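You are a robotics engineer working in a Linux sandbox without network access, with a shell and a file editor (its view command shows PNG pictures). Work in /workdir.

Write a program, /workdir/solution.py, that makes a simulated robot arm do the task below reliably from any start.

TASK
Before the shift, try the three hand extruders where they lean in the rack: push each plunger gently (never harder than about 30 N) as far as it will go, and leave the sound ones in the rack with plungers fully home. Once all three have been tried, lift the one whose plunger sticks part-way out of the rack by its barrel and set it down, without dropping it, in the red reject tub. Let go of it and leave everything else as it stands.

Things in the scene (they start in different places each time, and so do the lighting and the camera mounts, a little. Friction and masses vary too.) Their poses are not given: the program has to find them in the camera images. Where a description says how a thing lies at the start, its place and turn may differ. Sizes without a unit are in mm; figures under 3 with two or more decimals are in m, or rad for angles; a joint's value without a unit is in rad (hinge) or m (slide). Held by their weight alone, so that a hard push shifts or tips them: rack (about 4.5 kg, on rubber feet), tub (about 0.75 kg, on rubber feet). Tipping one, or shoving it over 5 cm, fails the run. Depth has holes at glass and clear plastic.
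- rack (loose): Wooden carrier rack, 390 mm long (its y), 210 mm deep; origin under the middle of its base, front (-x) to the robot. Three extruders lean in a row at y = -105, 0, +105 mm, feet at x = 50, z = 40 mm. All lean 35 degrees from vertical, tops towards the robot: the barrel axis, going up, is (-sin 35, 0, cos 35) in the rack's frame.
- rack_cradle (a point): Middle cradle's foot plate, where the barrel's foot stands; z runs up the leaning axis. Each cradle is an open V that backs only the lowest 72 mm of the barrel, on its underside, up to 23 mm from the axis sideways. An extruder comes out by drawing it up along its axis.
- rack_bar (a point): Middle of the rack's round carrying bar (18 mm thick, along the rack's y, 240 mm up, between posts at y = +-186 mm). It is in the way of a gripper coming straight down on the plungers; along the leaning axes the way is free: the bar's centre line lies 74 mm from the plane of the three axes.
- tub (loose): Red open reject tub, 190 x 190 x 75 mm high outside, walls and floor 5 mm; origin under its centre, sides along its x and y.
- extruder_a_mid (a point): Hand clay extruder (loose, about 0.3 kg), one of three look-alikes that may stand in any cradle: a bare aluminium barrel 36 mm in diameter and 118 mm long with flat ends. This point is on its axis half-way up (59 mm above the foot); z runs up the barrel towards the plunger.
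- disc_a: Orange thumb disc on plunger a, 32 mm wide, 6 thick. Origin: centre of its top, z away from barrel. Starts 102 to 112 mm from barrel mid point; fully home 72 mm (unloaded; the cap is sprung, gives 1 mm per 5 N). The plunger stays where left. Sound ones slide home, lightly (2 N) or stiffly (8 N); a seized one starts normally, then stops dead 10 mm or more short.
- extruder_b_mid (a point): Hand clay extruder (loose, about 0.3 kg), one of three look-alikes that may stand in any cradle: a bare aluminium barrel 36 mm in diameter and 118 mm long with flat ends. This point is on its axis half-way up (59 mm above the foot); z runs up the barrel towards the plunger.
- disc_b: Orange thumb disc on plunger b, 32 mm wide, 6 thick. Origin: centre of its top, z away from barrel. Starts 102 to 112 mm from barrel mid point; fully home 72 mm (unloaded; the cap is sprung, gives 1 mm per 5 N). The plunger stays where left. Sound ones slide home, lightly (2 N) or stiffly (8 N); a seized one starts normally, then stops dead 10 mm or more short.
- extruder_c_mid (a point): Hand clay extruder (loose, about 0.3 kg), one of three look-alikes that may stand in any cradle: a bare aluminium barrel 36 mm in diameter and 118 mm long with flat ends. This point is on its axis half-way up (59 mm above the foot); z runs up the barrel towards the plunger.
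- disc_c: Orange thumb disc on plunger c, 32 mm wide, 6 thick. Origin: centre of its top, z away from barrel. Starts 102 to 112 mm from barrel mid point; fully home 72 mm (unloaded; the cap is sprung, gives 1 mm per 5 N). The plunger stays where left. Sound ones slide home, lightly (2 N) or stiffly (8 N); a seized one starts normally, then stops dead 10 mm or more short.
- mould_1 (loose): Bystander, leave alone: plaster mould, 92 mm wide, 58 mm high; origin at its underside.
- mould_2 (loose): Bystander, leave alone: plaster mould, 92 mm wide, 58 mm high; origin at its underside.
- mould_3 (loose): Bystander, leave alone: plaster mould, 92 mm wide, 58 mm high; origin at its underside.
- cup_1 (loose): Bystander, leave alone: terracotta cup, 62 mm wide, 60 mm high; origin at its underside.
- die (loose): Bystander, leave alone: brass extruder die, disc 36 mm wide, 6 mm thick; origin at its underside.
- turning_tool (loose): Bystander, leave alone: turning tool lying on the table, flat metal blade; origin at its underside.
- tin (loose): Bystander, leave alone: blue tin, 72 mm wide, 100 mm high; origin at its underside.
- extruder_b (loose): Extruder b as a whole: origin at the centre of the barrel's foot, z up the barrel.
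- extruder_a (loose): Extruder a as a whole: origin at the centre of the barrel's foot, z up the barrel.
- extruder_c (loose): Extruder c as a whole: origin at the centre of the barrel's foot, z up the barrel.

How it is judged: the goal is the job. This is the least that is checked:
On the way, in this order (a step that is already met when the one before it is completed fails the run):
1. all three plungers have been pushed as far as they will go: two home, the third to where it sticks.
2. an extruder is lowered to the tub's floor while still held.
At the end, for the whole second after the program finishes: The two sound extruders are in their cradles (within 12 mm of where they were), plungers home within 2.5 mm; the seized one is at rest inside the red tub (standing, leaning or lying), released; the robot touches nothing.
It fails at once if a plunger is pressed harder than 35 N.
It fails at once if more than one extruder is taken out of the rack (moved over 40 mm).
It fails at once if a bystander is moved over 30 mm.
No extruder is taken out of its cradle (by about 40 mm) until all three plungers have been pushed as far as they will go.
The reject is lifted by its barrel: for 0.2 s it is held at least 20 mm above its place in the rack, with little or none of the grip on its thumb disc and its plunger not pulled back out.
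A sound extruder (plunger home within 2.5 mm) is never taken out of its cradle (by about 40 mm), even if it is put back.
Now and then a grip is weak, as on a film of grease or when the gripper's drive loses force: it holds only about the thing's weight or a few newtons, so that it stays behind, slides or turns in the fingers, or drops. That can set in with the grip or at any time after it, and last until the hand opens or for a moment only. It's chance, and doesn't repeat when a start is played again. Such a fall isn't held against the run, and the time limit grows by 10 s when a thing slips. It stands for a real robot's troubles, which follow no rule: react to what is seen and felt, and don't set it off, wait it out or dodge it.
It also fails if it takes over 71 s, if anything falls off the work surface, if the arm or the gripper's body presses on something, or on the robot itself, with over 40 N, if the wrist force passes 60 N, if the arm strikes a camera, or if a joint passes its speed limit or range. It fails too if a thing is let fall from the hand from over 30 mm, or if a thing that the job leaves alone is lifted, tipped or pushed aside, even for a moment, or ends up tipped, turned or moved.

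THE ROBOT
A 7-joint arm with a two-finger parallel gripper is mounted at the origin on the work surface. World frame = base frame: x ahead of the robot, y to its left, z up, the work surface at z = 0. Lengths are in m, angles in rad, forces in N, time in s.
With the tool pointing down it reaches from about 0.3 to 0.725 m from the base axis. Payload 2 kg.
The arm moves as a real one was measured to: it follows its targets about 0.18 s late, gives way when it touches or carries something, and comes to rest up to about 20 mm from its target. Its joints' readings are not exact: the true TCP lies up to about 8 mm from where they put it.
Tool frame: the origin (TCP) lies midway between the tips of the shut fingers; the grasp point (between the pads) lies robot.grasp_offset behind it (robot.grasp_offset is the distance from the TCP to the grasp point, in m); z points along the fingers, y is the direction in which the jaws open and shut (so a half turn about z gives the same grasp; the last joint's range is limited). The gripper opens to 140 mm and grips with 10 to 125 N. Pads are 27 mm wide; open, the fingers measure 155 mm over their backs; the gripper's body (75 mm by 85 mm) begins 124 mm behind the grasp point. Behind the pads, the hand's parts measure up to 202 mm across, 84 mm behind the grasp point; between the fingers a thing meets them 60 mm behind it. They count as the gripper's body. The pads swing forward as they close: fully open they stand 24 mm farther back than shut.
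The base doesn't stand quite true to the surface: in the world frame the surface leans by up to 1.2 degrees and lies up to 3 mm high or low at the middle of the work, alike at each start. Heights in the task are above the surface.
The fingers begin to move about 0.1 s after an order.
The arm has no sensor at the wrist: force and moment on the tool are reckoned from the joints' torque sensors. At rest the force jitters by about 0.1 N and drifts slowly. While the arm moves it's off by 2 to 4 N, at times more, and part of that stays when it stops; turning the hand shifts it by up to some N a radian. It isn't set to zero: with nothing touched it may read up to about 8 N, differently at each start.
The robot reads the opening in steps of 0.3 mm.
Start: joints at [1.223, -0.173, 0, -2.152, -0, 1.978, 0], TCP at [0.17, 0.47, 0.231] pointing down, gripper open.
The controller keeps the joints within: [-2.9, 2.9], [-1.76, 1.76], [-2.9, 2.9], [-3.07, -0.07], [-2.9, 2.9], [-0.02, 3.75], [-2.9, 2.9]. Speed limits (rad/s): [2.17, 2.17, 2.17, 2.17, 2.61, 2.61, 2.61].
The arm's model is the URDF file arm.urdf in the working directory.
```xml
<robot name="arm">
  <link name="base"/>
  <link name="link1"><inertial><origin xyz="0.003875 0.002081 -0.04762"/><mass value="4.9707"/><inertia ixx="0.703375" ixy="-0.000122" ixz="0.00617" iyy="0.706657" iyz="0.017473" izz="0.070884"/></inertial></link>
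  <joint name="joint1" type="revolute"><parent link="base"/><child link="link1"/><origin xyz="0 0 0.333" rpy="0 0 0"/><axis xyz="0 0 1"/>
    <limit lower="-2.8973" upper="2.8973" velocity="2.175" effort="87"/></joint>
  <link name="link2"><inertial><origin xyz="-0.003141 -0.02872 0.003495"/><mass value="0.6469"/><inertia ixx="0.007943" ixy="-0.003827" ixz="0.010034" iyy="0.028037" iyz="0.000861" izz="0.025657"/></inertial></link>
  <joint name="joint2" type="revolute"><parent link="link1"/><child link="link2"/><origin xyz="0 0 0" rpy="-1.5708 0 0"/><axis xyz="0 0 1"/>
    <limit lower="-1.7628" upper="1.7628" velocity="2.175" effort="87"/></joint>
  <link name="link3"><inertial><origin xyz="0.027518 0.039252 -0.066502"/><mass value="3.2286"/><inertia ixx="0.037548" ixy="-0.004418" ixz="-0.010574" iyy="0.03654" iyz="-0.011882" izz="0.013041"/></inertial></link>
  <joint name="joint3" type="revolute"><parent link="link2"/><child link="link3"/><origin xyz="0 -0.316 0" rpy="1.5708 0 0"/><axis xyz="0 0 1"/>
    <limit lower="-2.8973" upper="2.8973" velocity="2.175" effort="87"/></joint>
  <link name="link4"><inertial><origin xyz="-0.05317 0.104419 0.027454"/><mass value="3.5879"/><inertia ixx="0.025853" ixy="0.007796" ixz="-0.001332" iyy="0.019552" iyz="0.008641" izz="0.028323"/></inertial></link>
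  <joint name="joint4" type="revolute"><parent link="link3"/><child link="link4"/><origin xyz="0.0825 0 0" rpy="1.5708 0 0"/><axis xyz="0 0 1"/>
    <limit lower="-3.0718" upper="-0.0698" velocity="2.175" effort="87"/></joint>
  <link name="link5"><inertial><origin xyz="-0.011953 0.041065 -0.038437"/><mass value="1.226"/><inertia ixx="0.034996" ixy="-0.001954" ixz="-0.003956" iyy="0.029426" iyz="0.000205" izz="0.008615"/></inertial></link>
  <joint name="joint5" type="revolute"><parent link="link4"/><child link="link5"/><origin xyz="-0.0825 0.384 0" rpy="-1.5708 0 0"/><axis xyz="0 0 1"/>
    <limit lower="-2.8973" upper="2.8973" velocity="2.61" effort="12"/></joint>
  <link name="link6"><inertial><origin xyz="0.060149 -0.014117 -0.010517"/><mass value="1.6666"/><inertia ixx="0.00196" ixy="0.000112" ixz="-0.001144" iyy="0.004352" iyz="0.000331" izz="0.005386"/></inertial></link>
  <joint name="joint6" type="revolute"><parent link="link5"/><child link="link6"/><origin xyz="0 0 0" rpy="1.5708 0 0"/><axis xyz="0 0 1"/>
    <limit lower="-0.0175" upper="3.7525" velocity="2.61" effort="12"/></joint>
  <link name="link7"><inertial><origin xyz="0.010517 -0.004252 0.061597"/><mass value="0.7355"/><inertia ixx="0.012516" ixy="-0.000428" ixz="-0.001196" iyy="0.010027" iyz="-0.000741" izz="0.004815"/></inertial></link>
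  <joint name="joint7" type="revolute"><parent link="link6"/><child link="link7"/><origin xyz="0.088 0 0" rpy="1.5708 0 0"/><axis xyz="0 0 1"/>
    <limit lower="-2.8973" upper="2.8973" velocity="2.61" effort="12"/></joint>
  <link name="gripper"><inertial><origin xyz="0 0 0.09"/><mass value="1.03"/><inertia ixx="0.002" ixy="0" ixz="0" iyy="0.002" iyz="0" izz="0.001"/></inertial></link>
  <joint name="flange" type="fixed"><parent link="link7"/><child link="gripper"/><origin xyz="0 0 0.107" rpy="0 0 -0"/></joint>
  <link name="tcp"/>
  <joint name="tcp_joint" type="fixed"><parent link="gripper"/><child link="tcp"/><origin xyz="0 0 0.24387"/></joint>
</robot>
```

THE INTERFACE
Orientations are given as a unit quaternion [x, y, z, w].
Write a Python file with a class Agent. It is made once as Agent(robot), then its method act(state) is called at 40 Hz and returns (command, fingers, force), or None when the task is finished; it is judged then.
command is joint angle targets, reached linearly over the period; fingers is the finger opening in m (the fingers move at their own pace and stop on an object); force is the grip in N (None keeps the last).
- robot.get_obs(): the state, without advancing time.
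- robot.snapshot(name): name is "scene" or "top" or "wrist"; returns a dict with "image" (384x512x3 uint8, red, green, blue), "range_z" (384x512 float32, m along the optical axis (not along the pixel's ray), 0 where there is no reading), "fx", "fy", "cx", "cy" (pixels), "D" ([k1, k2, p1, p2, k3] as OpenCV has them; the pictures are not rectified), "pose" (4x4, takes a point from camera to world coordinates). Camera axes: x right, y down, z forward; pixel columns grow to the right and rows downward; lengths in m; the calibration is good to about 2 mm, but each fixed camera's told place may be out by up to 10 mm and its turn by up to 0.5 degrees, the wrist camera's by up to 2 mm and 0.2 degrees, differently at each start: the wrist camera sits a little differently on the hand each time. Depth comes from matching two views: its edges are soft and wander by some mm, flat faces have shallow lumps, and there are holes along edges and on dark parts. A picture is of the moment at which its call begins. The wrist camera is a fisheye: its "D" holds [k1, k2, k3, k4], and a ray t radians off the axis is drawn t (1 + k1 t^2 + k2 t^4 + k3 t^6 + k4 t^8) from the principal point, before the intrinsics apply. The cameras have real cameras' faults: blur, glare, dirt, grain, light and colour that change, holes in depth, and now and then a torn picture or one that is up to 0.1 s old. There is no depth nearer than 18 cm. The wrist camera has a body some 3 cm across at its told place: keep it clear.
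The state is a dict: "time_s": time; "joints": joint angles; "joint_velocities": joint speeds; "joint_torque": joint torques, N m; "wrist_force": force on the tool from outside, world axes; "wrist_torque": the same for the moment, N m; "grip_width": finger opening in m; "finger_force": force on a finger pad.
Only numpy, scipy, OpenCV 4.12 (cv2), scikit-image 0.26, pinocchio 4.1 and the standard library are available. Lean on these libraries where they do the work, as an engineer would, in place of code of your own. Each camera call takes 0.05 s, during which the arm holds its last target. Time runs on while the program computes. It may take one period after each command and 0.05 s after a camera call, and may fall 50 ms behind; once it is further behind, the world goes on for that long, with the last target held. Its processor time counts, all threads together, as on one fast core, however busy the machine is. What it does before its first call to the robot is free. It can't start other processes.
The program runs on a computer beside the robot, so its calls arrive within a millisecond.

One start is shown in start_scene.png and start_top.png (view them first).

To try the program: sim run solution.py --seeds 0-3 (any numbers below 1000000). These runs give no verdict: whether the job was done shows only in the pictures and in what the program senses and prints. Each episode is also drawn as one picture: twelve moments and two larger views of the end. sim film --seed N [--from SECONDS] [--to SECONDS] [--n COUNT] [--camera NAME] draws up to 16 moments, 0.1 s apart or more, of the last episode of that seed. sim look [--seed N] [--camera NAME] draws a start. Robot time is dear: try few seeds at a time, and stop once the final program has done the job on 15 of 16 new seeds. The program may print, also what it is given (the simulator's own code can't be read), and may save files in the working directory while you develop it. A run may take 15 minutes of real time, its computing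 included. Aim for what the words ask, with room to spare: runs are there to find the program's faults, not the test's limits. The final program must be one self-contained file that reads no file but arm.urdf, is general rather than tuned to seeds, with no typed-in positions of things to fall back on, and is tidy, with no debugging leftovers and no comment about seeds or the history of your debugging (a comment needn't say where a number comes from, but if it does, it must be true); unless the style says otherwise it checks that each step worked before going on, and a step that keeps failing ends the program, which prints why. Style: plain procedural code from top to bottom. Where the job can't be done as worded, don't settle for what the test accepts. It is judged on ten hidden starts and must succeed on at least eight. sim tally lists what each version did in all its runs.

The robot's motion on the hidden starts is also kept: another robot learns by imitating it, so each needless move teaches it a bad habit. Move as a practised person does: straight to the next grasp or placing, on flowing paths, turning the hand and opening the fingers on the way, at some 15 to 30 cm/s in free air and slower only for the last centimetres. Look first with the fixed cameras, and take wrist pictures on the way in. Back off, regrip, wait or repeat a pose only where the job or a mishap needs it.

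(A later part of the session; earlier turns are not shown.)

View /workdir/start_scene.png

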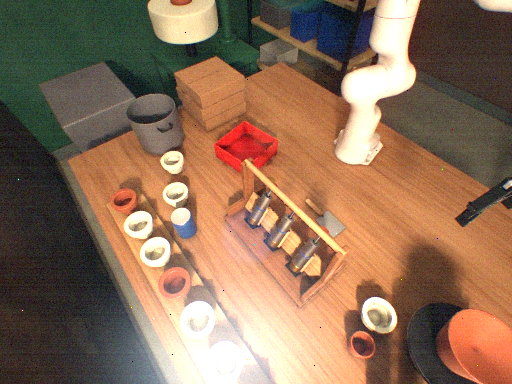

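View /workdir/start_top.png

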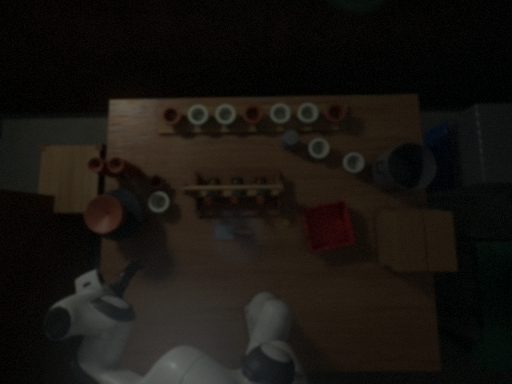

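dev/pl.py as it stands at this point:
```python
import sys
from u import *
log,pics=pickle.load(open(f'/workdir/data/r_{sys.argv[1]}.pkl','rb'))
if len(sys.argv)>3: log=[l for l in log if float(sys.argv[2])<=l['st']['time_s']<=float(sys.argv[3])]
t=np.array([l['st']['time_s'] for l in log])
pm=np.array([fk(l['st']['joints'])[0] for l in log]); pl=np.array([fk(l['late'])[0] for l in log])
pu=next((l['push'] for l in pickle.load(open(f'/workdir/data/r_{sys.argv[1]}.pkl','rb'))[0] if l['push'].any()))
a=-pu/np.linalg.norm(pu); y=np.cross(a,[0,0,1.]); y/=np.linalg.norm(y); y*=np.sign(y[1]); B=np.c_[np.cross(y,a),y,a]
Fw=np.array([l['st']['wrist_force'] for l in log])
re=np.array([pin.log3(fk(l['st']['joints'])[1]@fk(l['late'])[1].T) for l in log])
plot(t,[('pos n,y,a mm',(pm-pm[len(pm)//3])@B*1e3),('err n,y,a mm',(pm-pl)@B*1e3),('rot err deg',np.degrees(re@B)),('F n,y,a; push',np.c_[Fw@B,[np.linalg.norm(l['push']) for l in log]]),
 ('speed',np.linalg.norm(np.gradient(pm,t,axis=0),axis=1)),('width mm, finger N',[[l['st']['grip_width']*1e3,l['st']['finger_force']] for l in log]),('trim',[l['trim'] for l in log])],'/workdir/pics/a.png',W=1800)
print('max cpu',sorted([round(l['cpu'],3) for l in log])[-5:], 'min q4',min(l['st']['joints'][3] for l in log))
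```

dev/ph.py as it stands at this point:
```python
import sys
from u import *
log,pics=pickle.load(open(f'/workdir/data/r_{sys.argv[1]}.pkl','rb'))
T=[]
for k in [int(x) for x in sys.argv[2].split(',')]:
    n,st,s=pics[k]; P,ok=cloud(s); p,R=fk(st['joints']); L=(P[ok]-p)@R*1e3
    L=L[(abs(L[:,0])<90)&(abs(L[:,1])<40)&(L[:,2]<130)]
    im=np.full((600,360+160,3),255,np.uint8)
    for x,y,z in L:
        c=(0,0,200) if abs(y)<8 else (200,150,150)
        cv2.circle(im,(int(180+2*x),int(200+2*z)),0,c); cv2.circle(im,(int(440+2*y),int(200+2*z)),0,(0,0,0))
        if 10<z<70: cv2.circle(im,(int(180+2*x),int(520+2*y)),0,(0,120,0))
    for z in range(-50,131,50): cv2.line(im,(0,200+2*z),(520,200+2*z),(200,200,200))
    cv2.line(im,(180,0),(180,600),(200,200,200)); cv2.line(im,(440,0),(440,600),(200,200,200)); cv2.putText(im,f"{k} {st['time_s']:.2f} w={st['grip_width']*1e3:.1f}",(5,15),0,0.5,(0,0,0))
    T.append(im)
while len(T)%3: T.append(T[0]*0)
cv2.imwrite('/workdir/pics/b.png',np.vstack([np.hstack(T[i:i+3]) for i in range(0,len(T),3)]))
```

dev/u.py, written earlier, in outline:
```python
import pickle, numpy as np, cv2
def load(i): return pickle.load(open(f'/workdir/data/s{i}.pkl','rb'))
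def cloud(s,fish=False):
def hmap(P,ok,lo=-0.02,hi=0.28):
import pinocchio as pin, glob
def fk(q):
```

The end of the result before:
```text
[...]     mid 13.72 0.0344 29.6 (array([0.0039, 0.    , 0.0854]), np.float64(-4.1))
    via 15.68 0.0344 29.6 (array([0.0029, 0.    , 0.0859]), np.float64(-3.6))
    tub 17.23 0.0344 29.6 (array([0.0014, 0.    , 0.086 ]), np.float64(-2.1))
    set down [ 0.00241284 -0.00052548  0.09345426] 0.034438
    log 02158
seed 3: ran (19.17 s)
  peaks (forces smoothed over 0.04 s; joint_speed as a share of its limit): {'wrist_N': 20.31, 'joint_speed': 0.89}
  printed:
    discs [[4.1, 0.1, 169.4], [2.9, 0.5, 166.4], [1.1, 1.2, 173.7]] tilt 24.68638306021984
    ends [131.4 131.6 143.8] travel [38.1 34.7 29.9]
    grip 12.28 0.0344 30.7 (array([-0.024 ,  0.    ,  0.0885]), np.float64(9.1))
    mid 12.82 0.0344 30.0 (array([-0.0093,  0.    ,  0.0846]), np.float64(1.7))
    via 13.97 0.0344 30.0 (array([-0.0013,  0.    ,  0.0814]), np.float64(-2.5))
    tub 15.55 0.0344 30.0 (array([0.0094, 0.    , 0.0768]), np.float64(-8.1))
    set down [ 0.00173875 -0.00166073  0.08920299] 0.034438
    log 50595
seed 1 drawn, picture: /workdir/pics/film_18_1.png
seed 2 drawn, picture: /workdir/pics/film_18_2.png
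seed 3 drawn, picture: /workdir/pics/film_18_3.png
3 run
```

```bash
cd /workdir/dev; python pl.py 50595; python ph.py 50595 6,7,8,9
```

View /workdir/pics/a.png

View /workdir/pics/b.png

View /workdir/pics/film_18_3.png

```text
max cpu [0.01, 0.01, 0.011, 0.012, 0.167] min q4 -2.934635078449263
```

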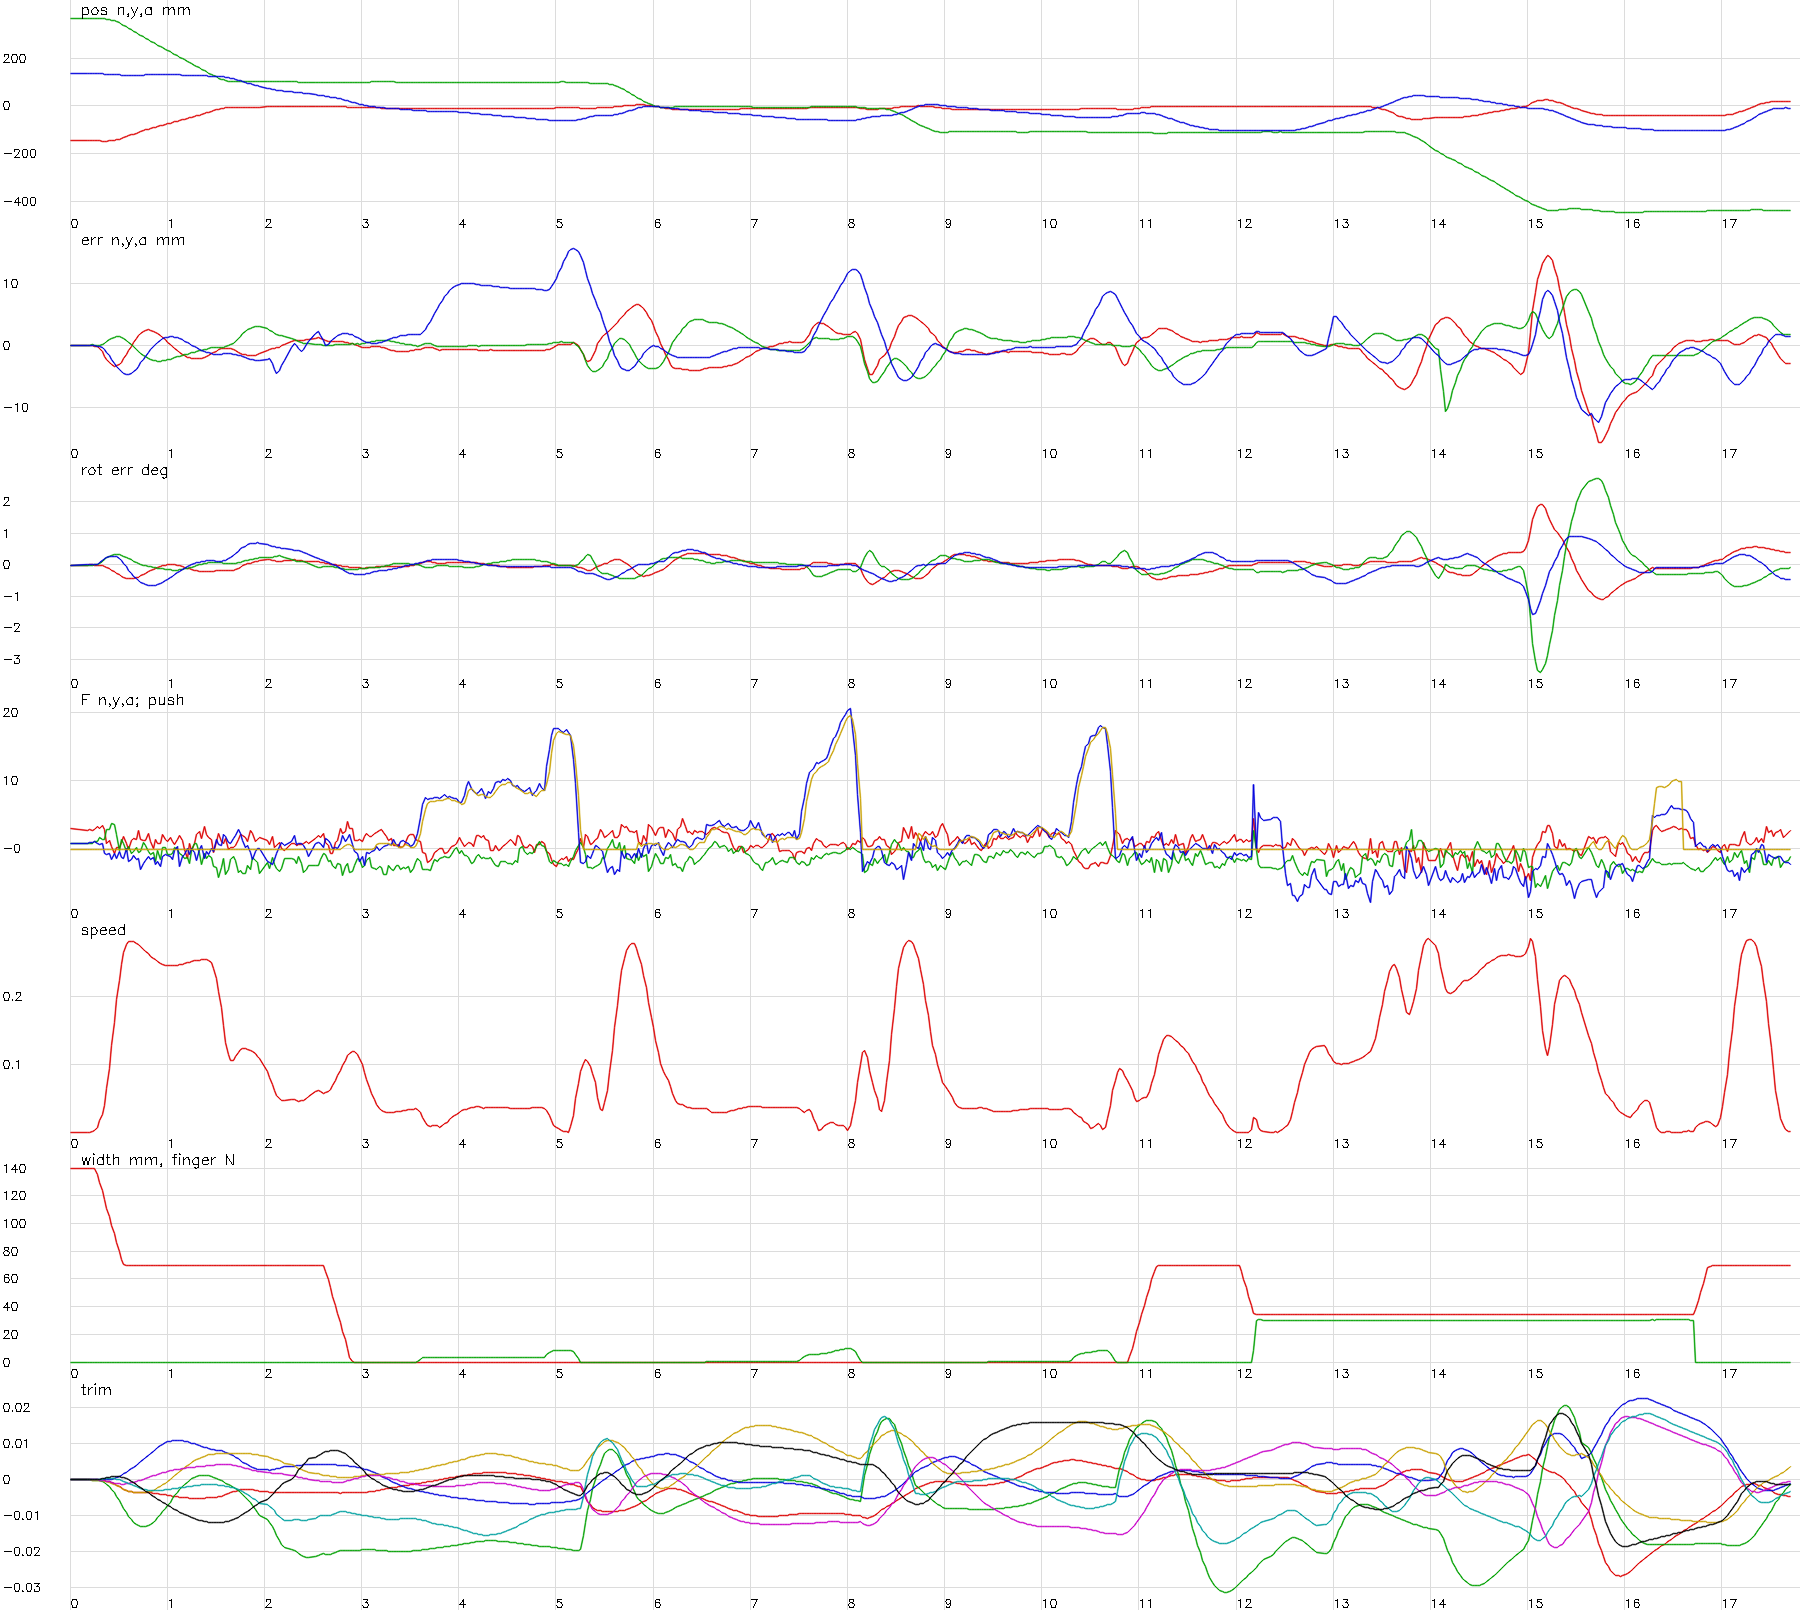

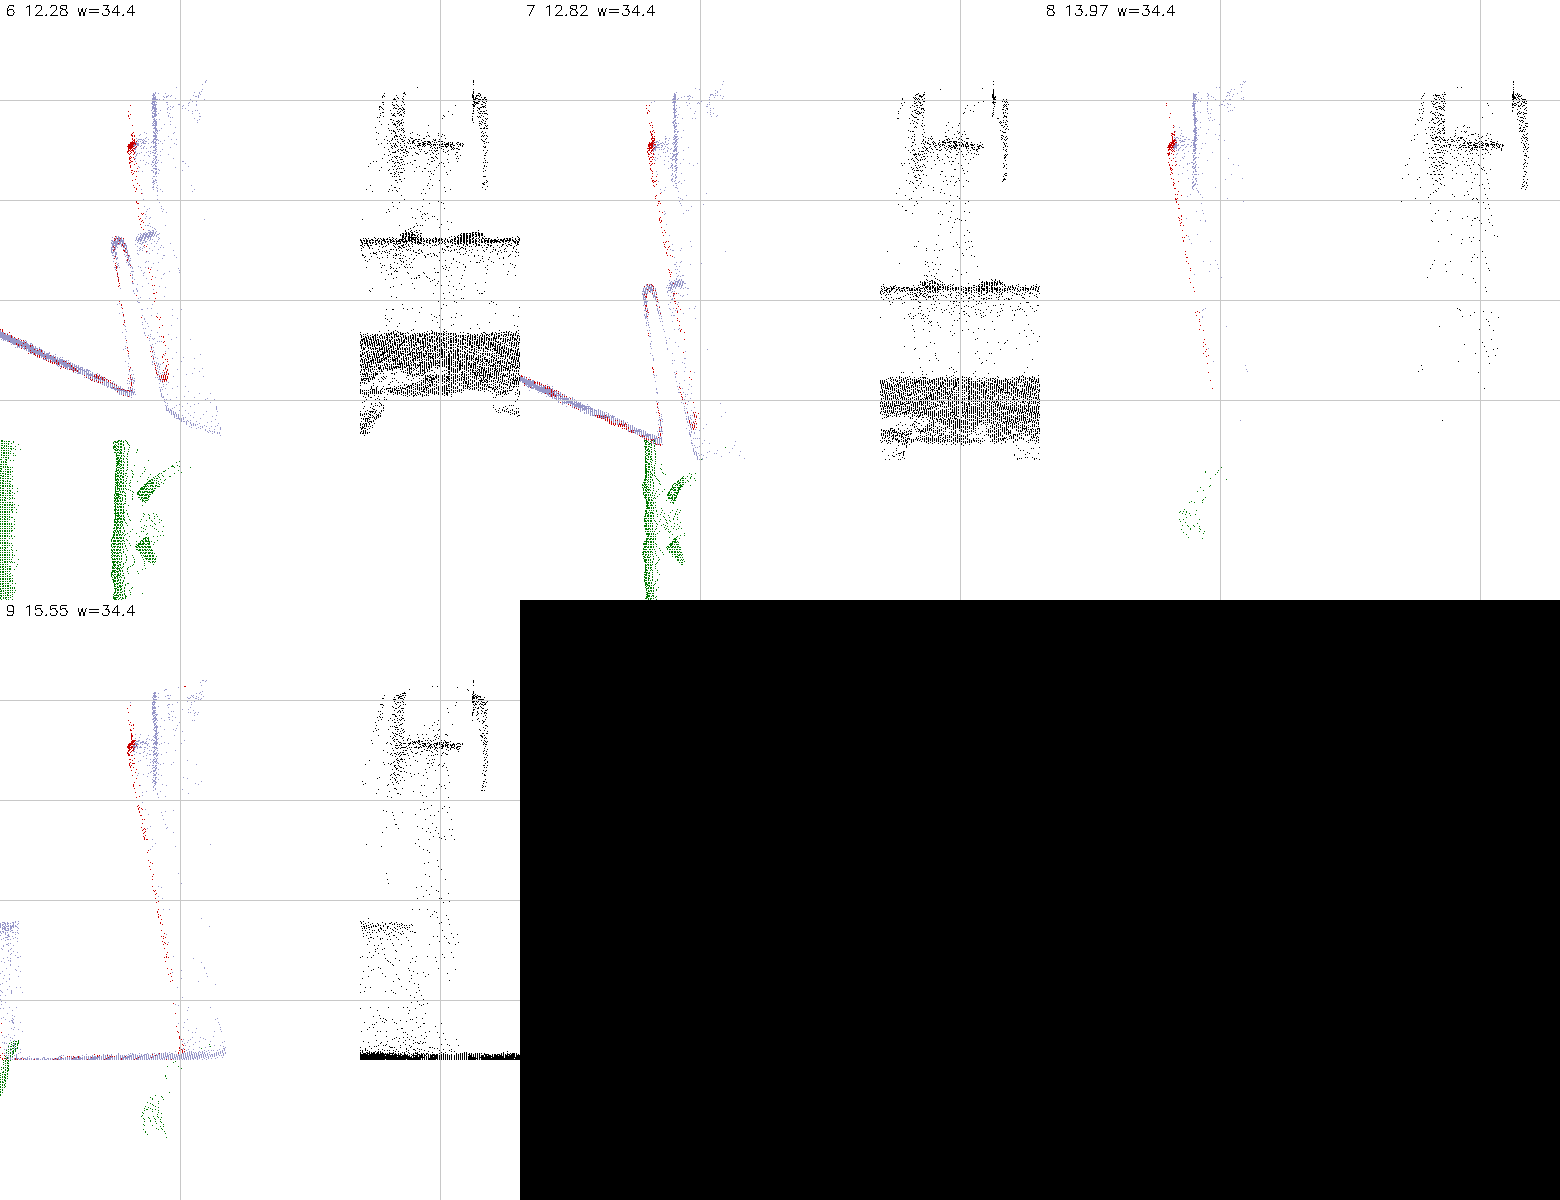

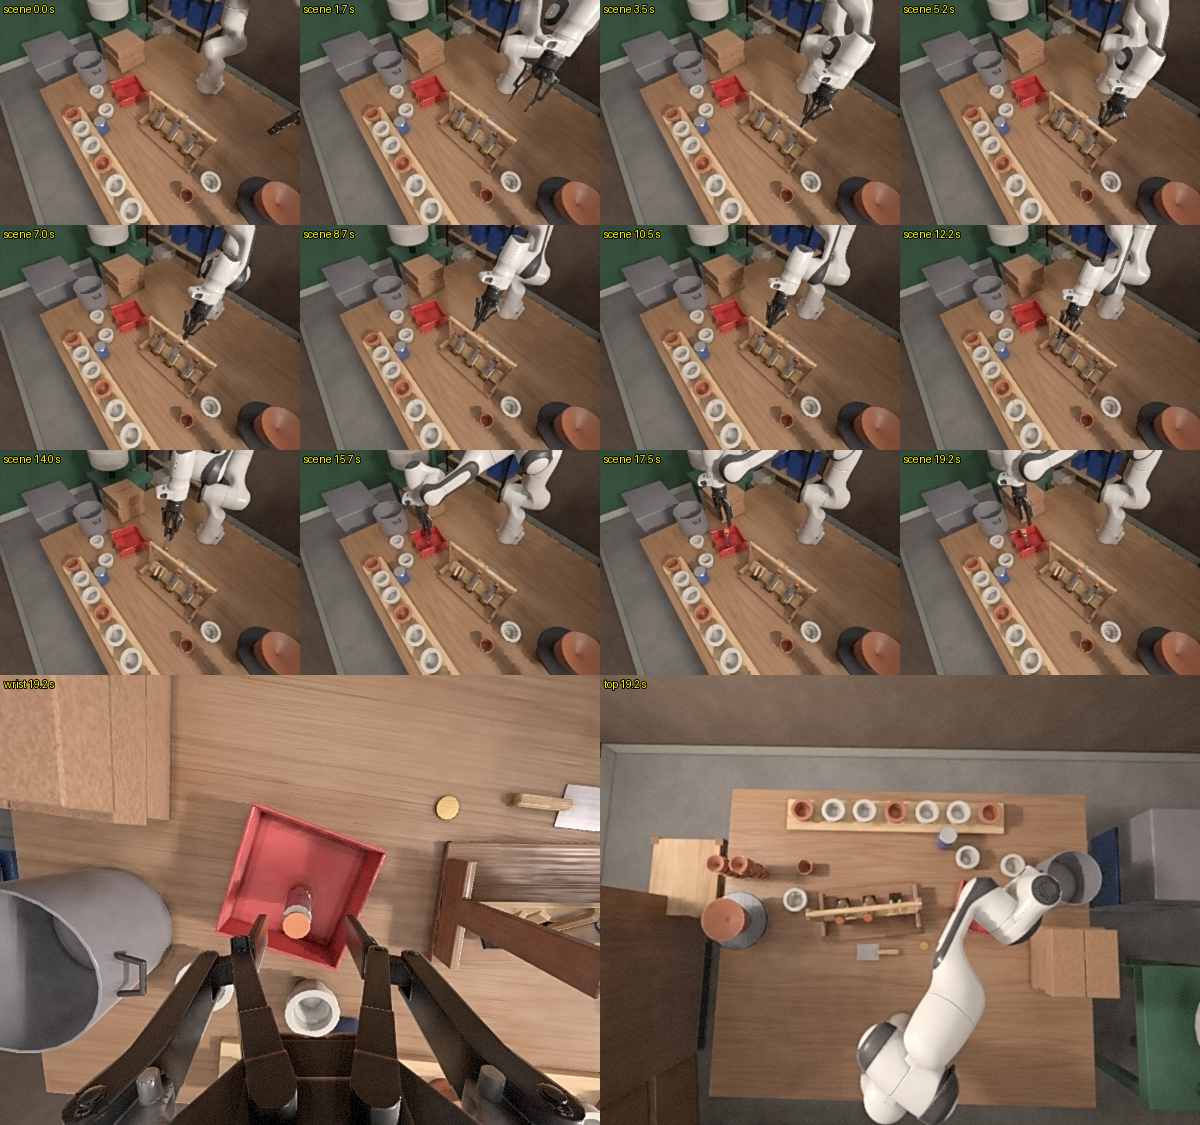

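```bash
cd /workdir/dev; cat > pj.py <<'E'
import sys
from u import *
log,pics=pickle.load(open(f'/workdir/data/r_{sys.argv[1]}.pkl','rb'))
t=np.array([l['st']['time_s'] for l in log]); q=np.array([l['q'] for l in log]); c=np.array([l['cmd'] for l in log])
sv=[np.linalg.svd(pin.computeFrameJacobian(M,D,x,F,pin.LOCAL_WORLD_ALIGNED))[1][-1] for x in q]
plot(t,[('q',q),('v',[l['st']['joint_velocities'] for l in log]),('vref',np.gradient(q,axis=0)*40),('cmd-q',c-q),('vcmd',np.gradient(c,axis=0)*40),('sv',sv)],'/workdir/pics/a.png',W=1800,H=260)
E
python pj.py 50595
```

View /workdir/pics/a.png

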